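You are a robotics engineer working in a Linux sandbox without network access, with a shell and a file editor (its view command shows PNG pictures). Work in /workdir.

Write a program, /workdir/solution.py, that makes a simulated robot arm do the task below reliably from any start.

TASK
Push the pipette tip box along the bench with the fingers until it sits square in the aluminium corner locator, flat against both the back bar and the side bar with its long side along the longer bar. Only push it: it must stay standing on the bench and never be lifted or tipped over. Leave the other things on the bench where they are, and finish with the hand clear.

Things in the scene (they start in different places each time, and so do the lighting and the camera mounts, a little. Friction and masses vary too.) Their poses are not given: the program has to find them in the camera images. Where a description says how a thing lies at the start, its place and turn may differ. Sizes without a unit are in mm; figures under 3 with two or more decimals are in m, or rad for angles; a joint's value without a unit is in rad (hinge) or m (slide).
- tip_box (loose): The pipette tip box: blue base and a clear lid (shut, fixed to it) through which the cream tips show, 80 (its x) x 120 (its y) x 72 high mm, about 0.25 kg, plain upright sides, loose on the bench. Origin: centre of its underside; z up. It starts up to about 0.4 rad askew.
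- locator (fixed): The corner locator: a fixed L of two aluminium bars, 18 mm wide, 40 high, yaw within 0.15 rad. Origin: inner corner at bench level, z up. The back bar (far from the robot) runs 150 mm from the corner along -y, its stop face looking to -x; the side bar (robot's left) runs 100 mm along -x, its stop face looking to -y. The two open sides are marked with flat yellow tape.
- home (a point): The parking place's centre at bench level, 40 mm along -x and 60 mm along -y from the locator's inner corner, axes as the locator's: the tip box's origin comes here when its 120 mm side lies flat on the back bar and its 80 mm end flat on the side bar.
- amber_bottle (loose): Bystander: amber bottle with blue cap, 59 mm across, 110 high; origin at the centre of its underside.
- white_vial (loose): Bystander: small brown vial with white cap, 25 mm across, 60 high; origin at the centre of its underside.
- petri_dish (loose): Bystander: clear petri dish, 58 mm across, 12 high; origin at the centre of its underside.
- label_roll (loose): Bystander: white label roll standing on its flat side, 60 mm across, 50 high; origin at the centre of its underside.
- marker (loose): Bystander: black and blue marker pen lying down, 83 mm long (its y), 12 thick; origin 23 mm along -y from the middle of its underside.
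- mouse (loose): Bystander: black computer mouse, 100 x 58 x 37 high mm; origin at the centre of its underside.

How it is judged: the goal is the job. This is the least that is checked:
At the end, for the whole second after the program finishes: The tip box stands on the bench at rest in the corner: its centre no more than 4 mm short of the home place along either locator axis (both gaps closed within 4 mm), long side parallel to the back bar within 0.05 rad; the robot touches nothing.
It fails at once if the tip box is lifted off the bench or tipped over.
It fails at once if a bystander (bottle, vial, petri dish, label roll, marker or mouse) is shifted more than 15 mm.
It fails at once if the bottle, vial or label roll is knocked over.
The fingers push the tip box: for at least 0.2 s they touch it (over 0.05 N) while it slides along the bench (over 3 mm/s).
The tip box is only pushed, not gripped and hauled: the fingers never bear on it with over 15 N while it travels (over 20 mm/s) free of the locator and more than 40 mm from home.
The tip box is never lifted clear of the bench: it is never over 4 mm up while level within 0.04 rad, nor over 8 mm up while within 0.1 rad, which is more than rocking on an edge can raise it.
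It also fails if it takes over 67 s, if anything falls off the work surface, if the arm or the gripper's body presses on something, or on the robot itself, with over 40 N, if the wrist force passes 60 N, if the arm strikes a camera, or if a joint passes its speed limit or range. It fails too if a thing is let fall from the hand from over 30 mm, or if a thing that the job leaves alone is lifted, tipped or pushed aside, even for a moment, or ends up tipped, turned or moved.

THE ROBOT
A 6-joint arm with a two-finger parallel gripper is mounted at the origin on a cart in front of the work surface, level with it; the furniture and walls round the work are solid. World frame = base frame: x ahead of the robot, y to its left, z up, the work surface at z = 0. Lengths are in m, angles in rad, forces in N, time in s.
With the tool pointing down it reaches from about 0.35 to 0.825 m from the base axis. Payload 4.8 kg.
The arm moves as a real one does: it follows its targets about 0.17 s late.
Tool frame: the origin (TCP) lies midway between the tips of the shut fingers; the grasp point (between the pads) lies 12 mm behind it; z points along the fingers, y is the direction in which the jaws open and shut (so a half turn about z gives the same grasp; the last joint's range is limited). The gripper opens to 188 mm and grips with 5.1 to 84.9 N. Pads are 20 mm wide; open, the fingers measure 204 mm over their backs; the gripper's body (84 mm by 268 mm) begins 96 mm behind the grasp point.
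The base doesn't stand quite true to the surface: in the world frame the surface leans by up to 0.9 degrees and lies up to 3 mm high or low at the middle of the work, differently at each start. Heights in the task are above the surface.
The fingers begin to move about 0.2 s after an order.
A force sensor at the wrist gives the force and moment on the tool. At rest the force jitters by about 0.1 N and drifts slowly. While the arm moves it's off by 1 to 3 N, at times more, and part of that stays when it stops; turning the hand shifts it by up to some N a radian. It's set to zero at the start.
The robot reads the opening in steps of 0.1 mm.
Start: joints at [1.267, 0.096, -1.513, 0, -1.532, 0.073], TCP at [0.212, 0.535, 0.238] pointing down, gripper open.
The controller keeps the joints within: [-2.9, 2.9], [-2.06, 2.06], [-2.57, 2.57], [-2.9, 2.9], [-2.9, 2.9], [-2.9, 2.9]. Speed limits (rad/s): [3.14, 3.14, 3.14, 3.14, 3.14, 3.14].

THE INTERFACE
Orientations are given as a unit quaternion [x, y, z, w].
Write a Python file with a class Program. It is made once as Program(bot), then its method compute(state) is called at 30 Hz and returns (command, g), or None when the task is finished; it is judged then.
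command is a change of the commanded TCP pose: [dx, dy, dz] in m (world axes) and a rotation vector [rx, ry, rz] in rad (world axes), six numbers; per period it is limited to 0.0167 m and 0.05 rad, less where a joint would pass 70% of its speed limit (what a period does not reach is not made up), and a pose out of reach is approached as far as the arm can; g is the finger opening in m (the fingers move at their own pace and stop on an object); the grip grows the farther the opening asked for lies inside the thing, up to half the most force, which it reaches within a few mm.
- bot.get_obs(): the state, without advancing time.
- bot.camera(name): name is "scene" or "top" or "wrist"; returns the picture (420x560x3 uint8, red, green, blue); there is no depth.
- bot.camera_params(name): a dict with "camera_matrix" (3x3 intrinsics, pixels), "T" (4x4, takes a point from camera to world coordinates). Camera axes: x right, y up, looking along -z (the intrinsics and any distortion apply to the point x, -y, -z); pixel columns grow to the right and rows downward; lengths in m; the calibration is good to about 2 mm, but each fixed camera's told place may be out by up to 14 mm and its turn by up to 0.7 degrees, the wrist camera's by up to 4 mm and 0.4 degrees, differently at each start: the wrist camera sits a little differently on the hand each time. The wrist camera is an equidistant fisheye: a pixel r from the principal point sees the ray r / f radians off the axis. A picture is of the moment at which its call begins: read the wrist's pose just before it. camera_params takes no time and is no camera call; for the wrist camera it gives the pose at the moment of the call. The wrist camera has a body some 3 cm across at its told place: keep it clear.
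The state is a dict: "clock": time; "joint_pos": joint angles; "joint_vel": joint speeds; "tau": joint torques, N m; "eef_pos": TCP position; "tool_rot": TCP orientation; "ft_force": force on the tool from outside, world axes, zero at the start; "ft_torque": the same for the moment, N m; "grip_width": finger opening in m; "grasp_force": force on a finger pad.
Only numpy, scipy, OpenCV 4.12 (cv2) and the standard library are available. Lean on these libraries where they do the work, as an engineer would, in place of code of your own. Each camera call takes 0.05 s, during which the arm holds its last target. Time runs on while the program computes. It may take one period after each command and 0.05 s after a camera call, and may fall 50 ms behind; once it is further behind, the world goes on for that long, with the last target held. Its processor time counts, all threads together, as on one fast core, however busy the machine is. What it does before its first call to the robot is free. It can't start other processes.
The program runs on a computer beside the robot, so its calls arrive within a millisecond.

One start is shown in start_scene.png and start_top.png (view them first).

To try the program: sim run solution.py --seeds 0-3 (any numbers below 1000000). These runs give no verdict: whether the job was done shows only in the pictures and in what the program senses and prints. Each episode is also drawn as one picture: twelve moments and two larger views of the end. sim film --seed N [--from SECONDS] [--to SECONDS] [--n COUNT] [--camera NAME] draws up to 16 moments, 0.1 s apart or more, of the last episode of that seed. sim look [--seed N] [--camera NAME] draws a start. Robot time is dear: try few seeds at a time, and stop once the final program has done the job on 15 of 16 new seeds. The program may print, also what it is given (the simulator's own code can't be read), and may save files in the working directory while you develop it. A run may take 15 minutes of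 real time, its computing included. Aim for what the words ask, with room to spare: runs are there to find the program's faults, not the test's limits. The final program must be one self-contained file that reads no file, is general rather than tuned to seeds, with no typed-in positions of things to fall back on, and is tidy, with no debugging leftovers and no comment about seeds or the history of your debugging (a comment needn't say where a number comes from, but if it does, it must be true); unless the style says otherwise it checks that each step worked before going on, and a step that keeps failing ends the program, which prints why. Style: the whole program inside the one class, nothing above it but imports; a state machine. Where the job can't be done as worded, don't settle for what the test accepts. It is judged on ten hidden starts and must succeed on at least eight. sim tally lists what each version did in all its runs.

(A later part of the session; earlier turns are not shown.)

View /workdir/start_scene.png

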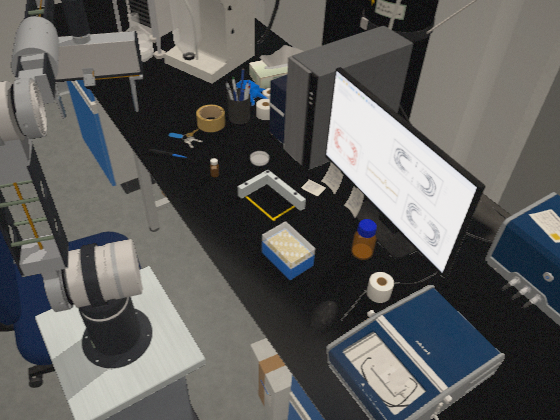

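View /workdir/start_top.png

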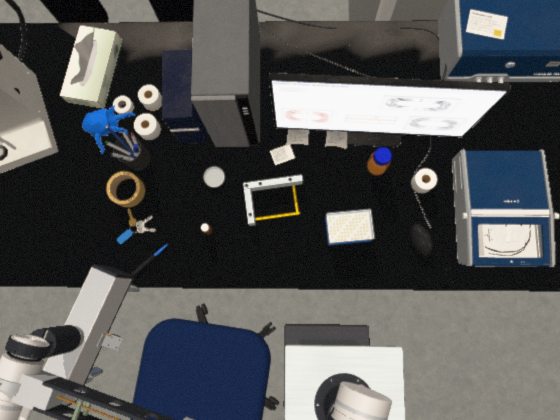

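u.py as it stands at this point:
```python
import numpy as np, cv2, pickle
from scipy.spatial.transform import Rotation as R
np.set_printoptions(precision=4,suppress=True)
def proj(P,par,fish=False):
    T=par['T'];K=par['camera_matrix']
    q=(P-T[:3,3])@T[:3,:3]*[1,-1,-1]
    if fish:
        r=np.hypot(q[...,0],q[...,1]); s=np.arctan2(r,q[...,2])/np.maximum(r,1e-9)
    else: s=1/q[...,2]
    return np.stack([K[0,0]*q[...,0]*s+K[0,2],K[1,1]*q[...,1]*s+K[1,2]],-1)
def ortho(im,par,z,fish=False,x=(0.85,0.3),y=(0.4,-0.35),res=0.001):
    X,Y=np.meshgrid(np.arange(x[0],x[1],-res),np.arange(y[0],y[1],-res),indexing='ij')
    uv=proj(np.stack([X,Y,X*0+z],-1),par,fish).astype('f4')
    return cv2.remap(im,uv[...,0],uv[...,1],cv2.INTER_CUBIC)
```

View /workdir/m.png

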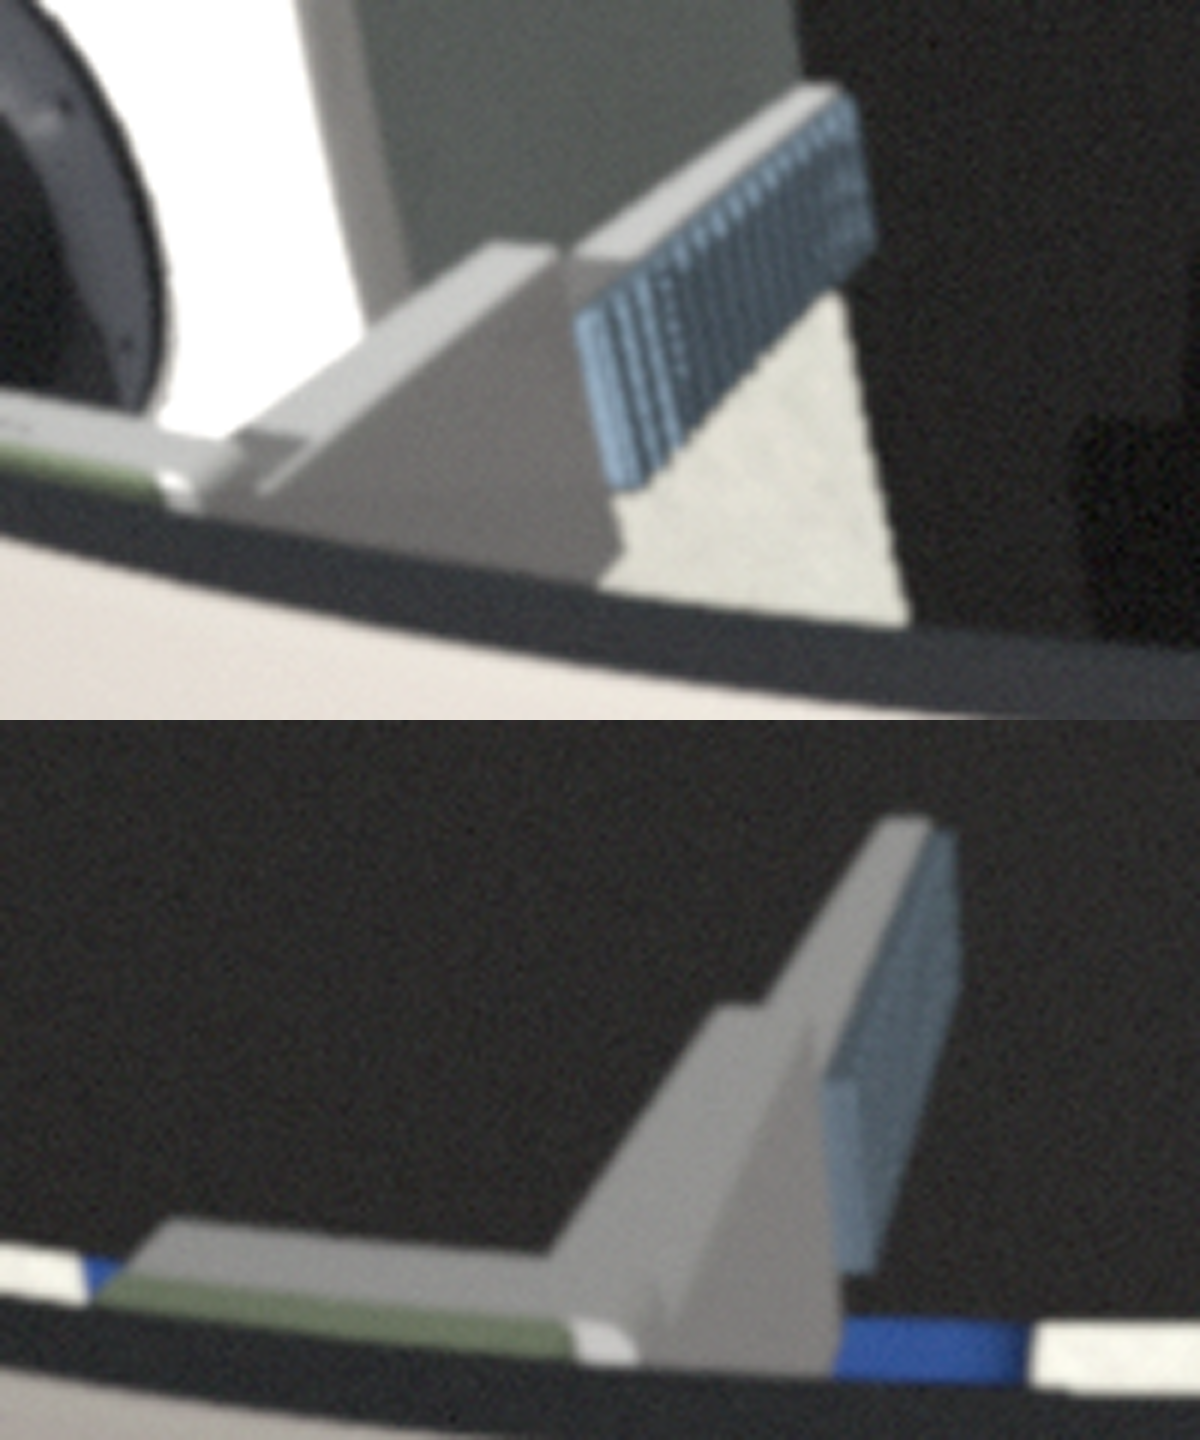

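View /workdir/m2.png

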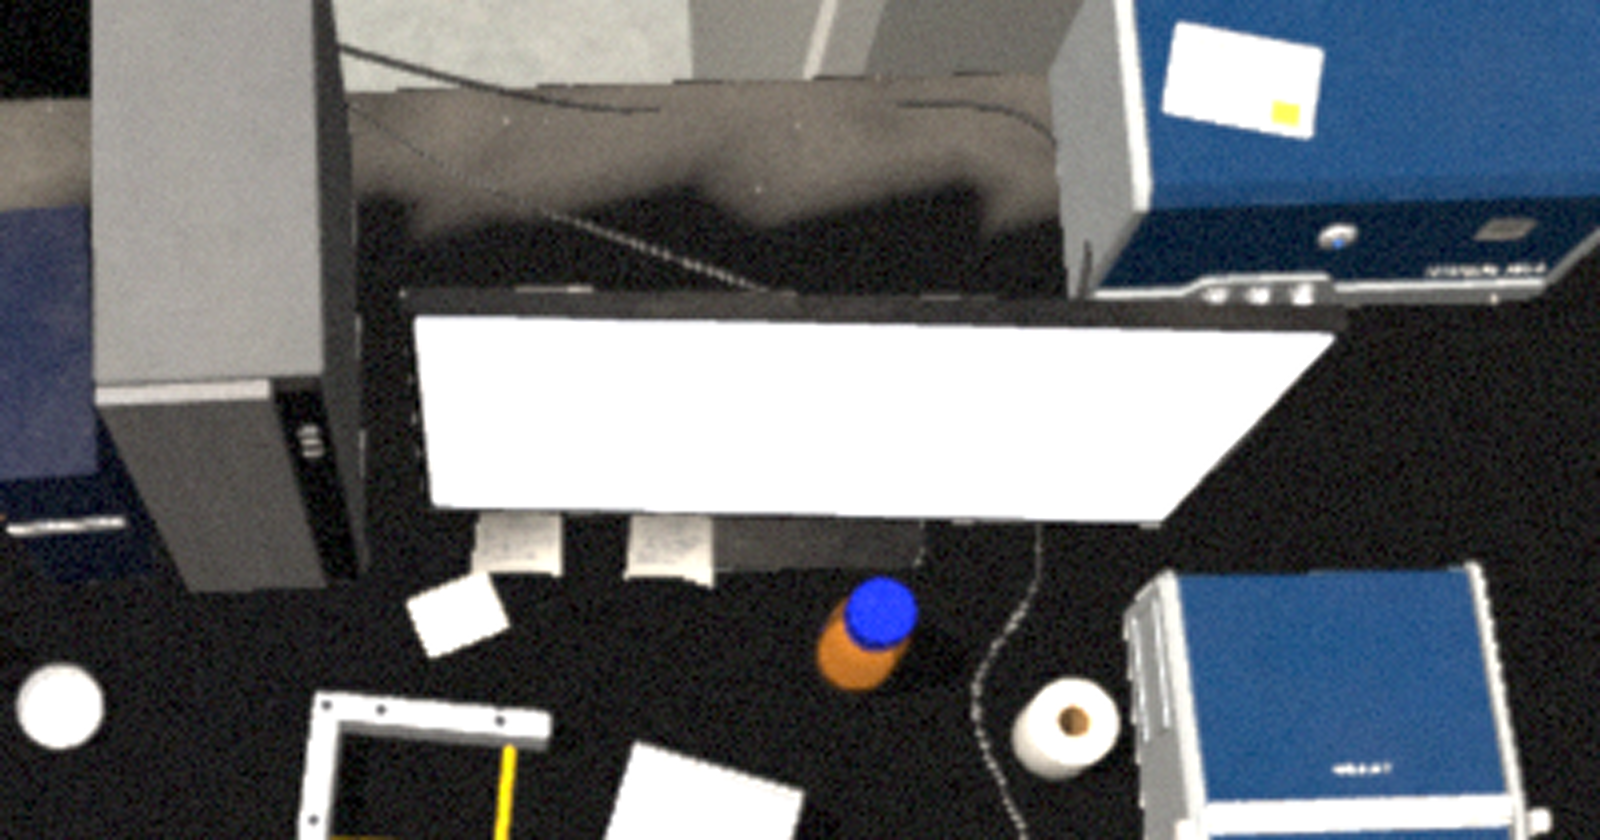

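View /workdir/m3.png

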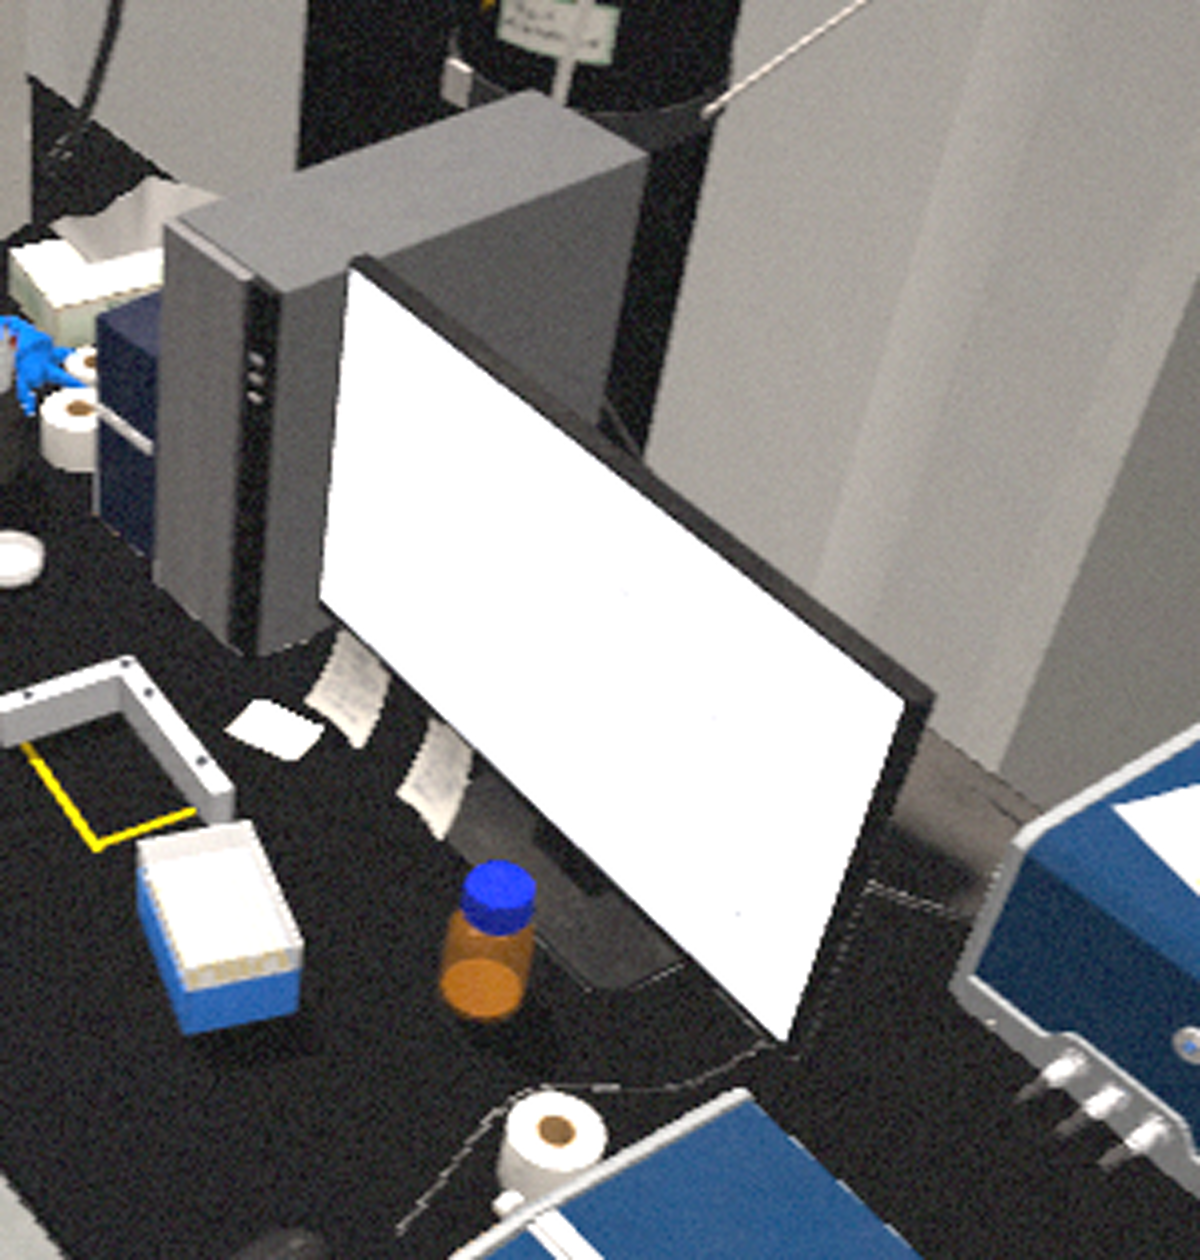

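```bash
cd /workdir; cat >> u.py <<'E'
def ray(uv,par,fish=False):
    K=par['camera_matrix'];T=par['T']
    a=(np.array(uv,float)-K[:2,2])/K[0,0]
    if fish:
        t=np.linalg.norm(a); q=np.r_[a/t*np.sin(t),np.cos(t)]
    else: q=np.r_[a,1]
    d=T[:3,:3]@(q*[1,-1,-1]); return T[:3,3],d/np.linalg.norm(d)
def tri(rs):
    A=sum(np.eye(3)-np.outer(d,d) for o,d in rs); b=sum((np.eye(3)-np.outer(d,d))@o for o,d in rs)
    return np.linalg.solve(A,b)
E
python3 -c "
from u import *
r=pickle.load(open(f'd/w2635.pkl','rb'))
def tool(d,uv,sh):
    o,v=ray(uv,d['wrist'][1],True); Rt=R.from_quat(d['st']['tool_rot']).as_matrix()
    return Rt.T@(o-d['st']['eef_pos'])+[0,sh,0],Rt.T@v
for n,a,b in [('tip outer',(800,83),(882,817)),('tip in',(835,85),(930,818)),('pad far tip',(875,245),(962,985)),('step outer',(490,241),(720,1005)),('pad top front',(575,318),(825,1080)),('pad top back',(615,492),(842,1273)),('shank root',(225,438),(552,1255))]:
    print(n,tri([tool(r[1],(a[0]/6-.4,a[1]/6+219.6),.094),tool(r[3],(b[0]/6+79.6,(b[1]-720)/6+219.6),.025)]))
for n,a,b in [('mon BL',(433,503),(321,598)),('TL',(416,318),(350,270)),('TR',(1335,337),(903,706)),('BR',(1160,521),(785,1040)),('pc',(325,375),(283,292)),('pc2',(98,402),(165,225)),('cap',(882,610),(499,882)),('note',(562,575),(360,745))]:
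    print(n,tri([ray((a[0]/4+160,a[1]/4),r[0]['top'][1]),ray((b[0]/4+240,b[1]/4),r[0]['scene'][1])]))
"
for s in $(seq 10 33); do sim look --seed $s --camera top; done | tail -24 | cut -d' ' -f2 > l.txt
python3 -c "
import cv2,numpy as np
im=[cv2.imread(f.strip())[110:300,180:480] for f in open('l.txt')]
cv2.imwrite('m.png',cv2.resize(np.vstack([np.hstack(im[i:i+4]) for i in range(0,24,4)]),None,fx=1.4,fy=1.4))"
```

View /workdir/m.png

```text
tip outer [ 0.0091 -0.0069 -0.0006]
tip in [ 0.0097 -0.0012 -0.0026]
pad far tip [-0.01    0.0016 -0.0036]
step outer [ 0.0151 -0.0095 -0.0638]
pad top front [ 0.0084 -0.0014 -0.0638]
pad top back [-0.0099 -0.0014 -0.064 ]
shank root [ 0.0145 -0.0118 -0.1019]
mon BL [0.7384 0.1894 0.1159]
TL [0.7365 0.1845 0.3944]
TR [ 0.7105 -0.3133  0.3846]
BR [ 0.7099 -0.3083  0.1106]
pc [0.7237 0.2383 0.3558]
pc2 [0.7151 0.368  0.3501]
cap [ 0.6505 -0.113   0.1168]
note [0.7087 0.0998 0.0479]
```

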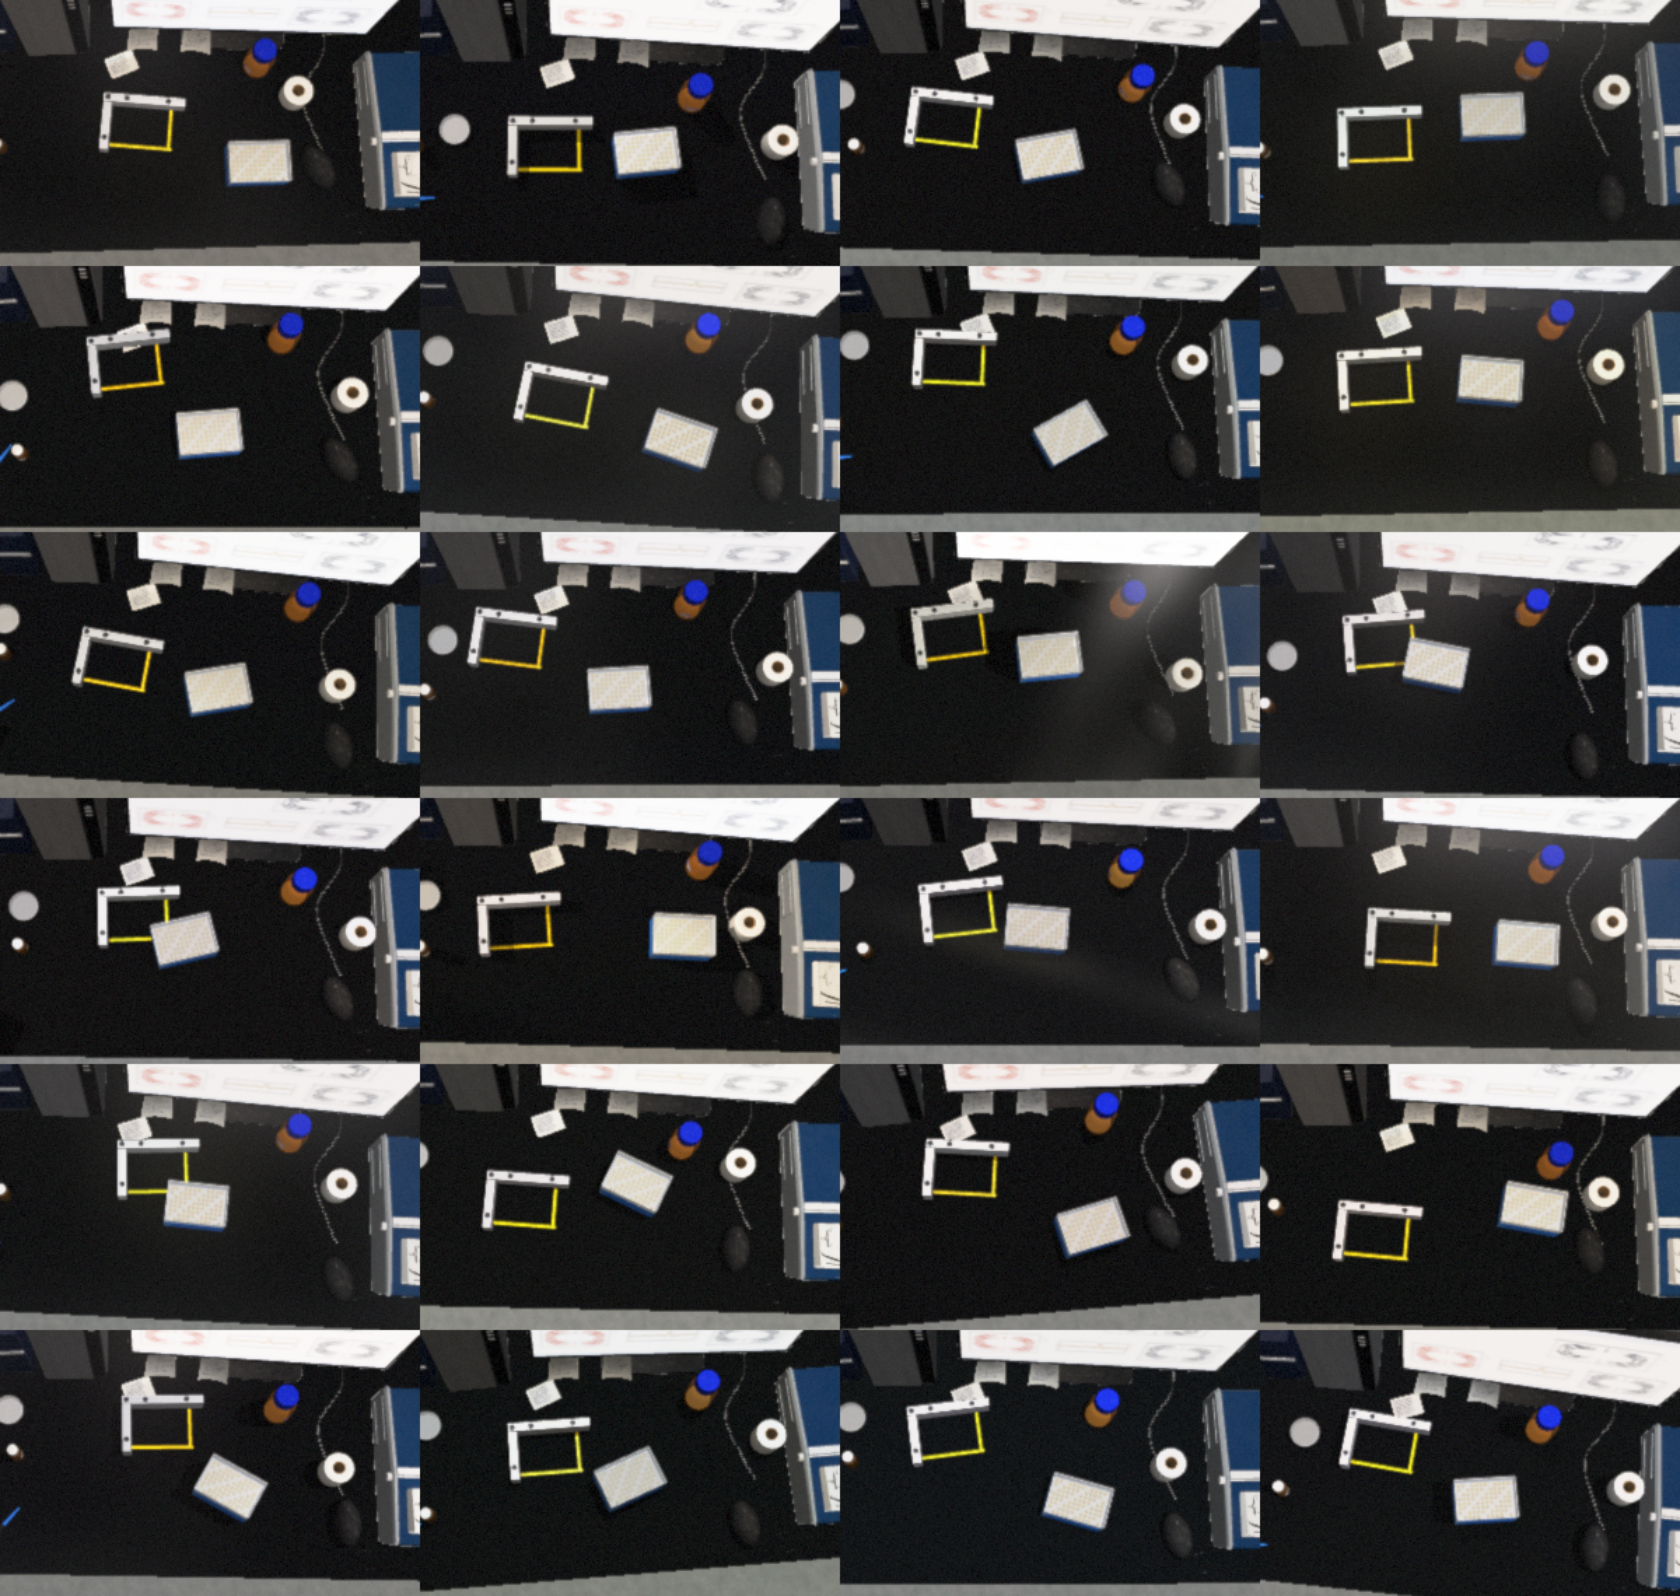

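```bash
cd /workdir; mkdir -p L; i=10; while read f; do cp $f L/$i.png; i=$((i+1)); done < l.txt
for s in $(seq 34 105); do f=$(sim look --seed $s --camera top | cut -d' ' -f2); cp $f L/$s.png; done
cat > co.py <<'E'
from u import *
import sys,time
par=pickle.load(open('d/s0.pkl','rb'))['top'][1]
res=.003; X=(.85,.25); Y=(.55,-.45)
def tmpl(rects,yaw,half):
    n=int(half/res); k=4
    g=(np.arange((2*n+1)*k)-(2*n+1)*k/2+.5)*res/k
    x,y=np.meshgrid(-g,-g,indexing='ij'); c,s=np.cos(yaw),np.sin(yaw)
    u,v=c*x+s*y,-s*x+c*y
    def ins(m): return np.any([(u>a-m)&(u<b+m)&(v>c_-m)&(v<d+m) for a,b,c_,d in rects],0).astype('f4')
    a=ins(0); b=ins(.02)-ins(.004)
    return cv2.resize(a/a.sum()-b/b.sum(),(2*n+1,)*2,interpolation=cv2.INTER_AREA)*k*k
BOX=[(-.04,.04,-.06,.06)];BAR=[(0,.018,-.15,.018),(-.1,0,0,.018)];TAPE=[(-.087,-.081,-.127,0),(-.087,0,-.127,-.121)]
TB={y:[tmpl(BOX,y,.11)] for y in np.arange(-.6,.61,.05)}
TL={y:[tmpl(BAR,y,.18),tmpl(TAPE,y,.18)] for y in np.arange(-.24,.25,.04)}
def best(ims,T):
    r=[]
    for y,ts in T.items():
        sc=sum(cv2.filter2D(i,-1,t) for i,t in zip(ims,ts)); _,m,_,l=cv2.minMaxLoc(sc); r.append((m,X[0]-l[1]*res,Y[0]-l[0]*res,y,sc))
    b=max(r,key=lambda a:a[0]); S=np.max([a[4] for a in r],0)
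    cv2.circle(S,(int((Y[0]-b[2])/res),int((X[0]-b[1])/res)),25,0,-1)
    return np.r_[b[:4],S.max()]
rows=[];crops=[]
for s in range(10,106):
    im=cv2.imread(f'L/{s}.png')[...,::-1].astype('f4')
    w=np.clip(im.min(2)/130,0,1); ye=np.clip((im[...,:2].min(2)-im[...,2])/100,0,1)
    O=lambda a,z:ortho(a,par,z,x=X,y=Y,res=res)
    b=best([O(w,.072)],TB); l=best([O(w,.04),O(ye,0)],TL)
    c,sn=np.cos(l[3]),np.sin(l[3]); d=b[1:3]-l[1:3]
    rel=[c*d[0]+sn*d[1],-sn*d[0]+c*d[1],b[3]-l[3]]
    rows.append(np.r_[s,b,l,rel])
    # crop aligned with box
    o=ortho(im,par,0.0,x=(b[1]+.15,b[1]-.1495),y=(b[2]+.08,b[2]-.1995),res=.0015); o=(255*(o.clip(0,255)/255)**.6).astype('u1')[...,::-1].copy()
    P=np.array([[-.04,-.06],[.04,-.06],[.04,.06],[-.04,.06]])@R.from_euler('z',b[3]).as_matrix()[:2,:2].T
    cv2.polylines(o,[np.c_[(.08-P[:,1])/.0015,(.15-P[:,0])/.0015].round().astype('i4')],True,(0,0,255))
    cv2.putText(o,str(s),(2,14),0,.5,(0,255,0)); crops.append((b[2],o))
rows=np.array(rows); np.save('rows',rows)
print(rows.min(0));print(rows.max(0))
print(rows[rows[:,-3]>-.05][:,[0,2,3,4,7,8,9,11,12,13]])
print(rows[np.argsort(-rows[:,7])[:8]][:,[0,2,3,4,7,8,9,11,12,13]])
crops=[c for _,c in sorted(crops,key=lambda a:a[0])][:48]
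cv2.imwrite('m.png',np.vstack([np.hstack(crops[i:i+8]) for i in range(0,48,8)]))
E
python3 co.py
```

View /workdir/m.png

```text
[10.      0.5933  0.403  -0.116  -0.6     0.3785  1.1424  0.508   0.115
 -0.24    0.3939 -0.2231 -0.3897 -0.51  ]
[105.       0.885    0.577    0.097    0.5      0.6338   1.8057   0.682
   0.328    0.24     0.5753   0.0627  -0.0789   0.54  ]
[[13.      0.559  -0.029   0.      0.565   0.262   0.04   -0.0176 -0.2905
  -0.04  ]
 [25.      0.499  -0.095  -0.1     0.562   0.202  -0.08   -0.0391 -0.3011
  -0.02  ]
 [27.      0.553   0.004  -0.45    0.571   0.286  -0.08    0.0046 -0.2825
  -0.37  ]
 [29.      0.502  -0.107  -0.2     0.508   0.259  -0.12    0.0379 -0.3641
  -0.08  ]
 [47.      0.577  -0.005   0.4     0.616   0.259  -0.08   -0.0178 -0.2663
   0.48  ]
 [58.      0.553   0.007  -0.1     0.547   0.28   -0.12    0.0386 -0.2703
   0.02  ]
 [65.      0.559   0.019  -0.45    0.517   0.28   -0.08    0.0627 -0.2568
  -0.37  ]
 [94.      0.526  -0.068   0.2     0.604   0.211  -0.16   -0.0326 -0.2879
   0.36  ]
 [96.      0.55    0.061   0.      0.604   0.304  -0.04   -0.0442 -0.245
   0.04  ]]
[[ 86.       0.523   -0.041   -0.2      0.682    0.217   -0.08    -0.1379
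   -0.2699  -0.12  ]
 [104.       0.529   -0.065    0.05     0.679    0.247   -0.2     -0.085
   -0.3356   0.25  ]
 [ 92.       0.529    0.082   -0.25     0.664    0.199    0.04    -0.1396
   -0.1115  -0.29  ]
 [ 16.       0.457   -0.02     0.5      0.661    0.271   -0.04    -0.1922
   -0.2989   0.54  ]
 [ 30.       0.478   -0.02    -0.55     0.658    0.172   -0.04    -0.1722
   -0.199   -0.51  ]
 [ 77.       0.463    0.016   -0.25     0.655    0.292   -0.08    -0.1693
   -0.2905  -0.17  ]
 [ 39.       0.523    0.064    0.35     0.649    0.172   -0.04    -0.1216
   -0.113    0.39  ]
 [ 90.       0.505   -0.053    0.       0.649    0.247   -0.04    -0.1319
   -0.3055   0.04  ]]
```

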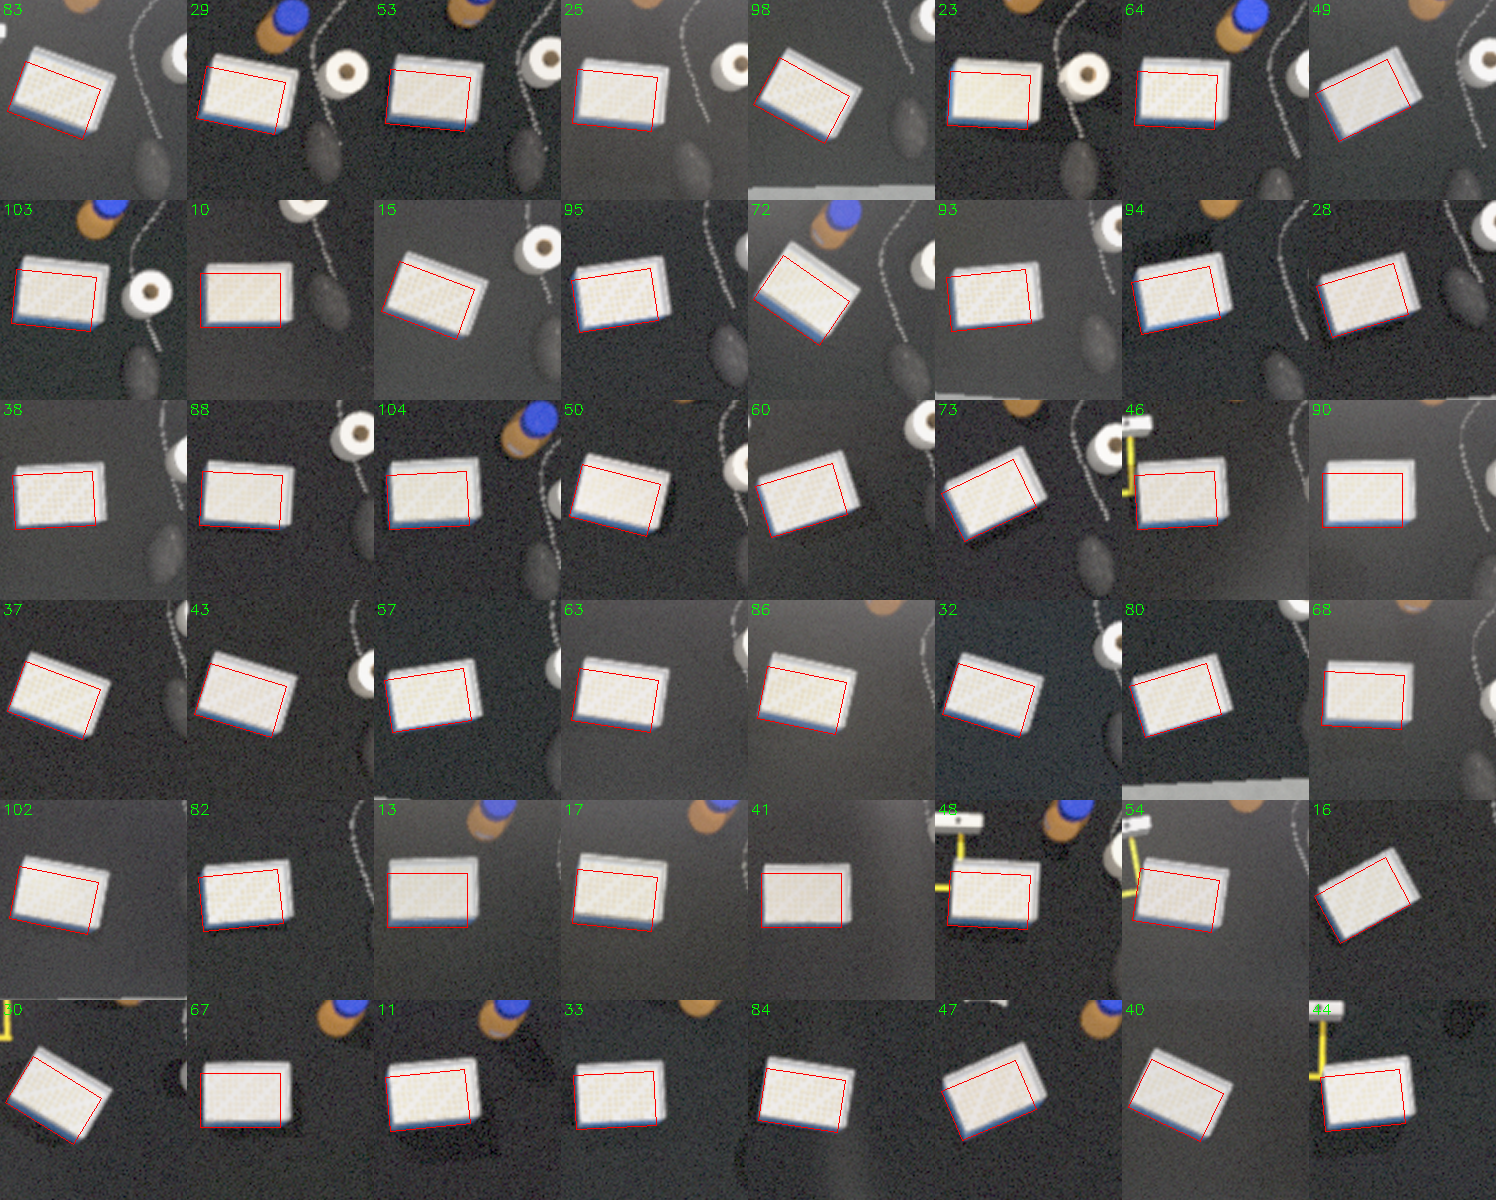

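```bash
cd /workdir; cat > oc.py <<'E'
from u import *
par=pickle.load(open('d/s0.pkl','rb'))['top'][1]
rows=np.load('rows.npy'); print(np.sort(rows[:,1]-rows[:,5])[:8],np.sort(rows[:,6]-rows[:,10])[:5])
o=[]
for s in [10,12,13,14,15,17,20,23,24,26,29,72,83,98,86,41,102,54,25,49,103,16,19,90]:
    im=cv2.imread(f'L/{s}.png')[...,::-1]
    g=ortho(im,par,0,x=(.76,.3),y=(.5,-.34),res=.003)
    v=cv2.medianBlur(g,3).max(2)
    bg=cv2.medianBlur(v,51)
    bg=cv2.medianBlur(np.where(v>bg.astype(int)+8,np.minimum(bg,np.percentile(v,40)),v).astype('u1'),45)
    m=(v>bg*1.15+6).astype('u1')
    m=cv2.morphologyEx(m,cv2.MORPH_OPEN,cv2.getStructuringElement(cv2.MORPH_ELLIPSE,(5,5)))
    g=(255*(g/255)**.6).astype('u1')[...,::-1].copy()
    g=cv2.resize(g,None,fx=1.5,fy=1.5); m=cv2.resize(m,None,fx=1.5,fy=1.5,interpolation=0)
    cv2.drawContours(g,cv2.findContours(m,cv2.RETR_LIST,1)[0],-1,(0,0,255)); cv2.putText(g,str(s),(2,14),0,.5,(0,255,0)); o.append(g)
cv2.imwrite('m.png',np.vstack([np.hstack(o[i:i+4]) for i in range(0,24,4)]))
E
python3 oc.py
```

View /workdir/m.png

```text
[0.1476 0.1503 0.1882 0.1945 0.1971 0.2089 0.2128 0.2195] [0.6407 0.6578 0.6892 0.7089 0.7686]
```

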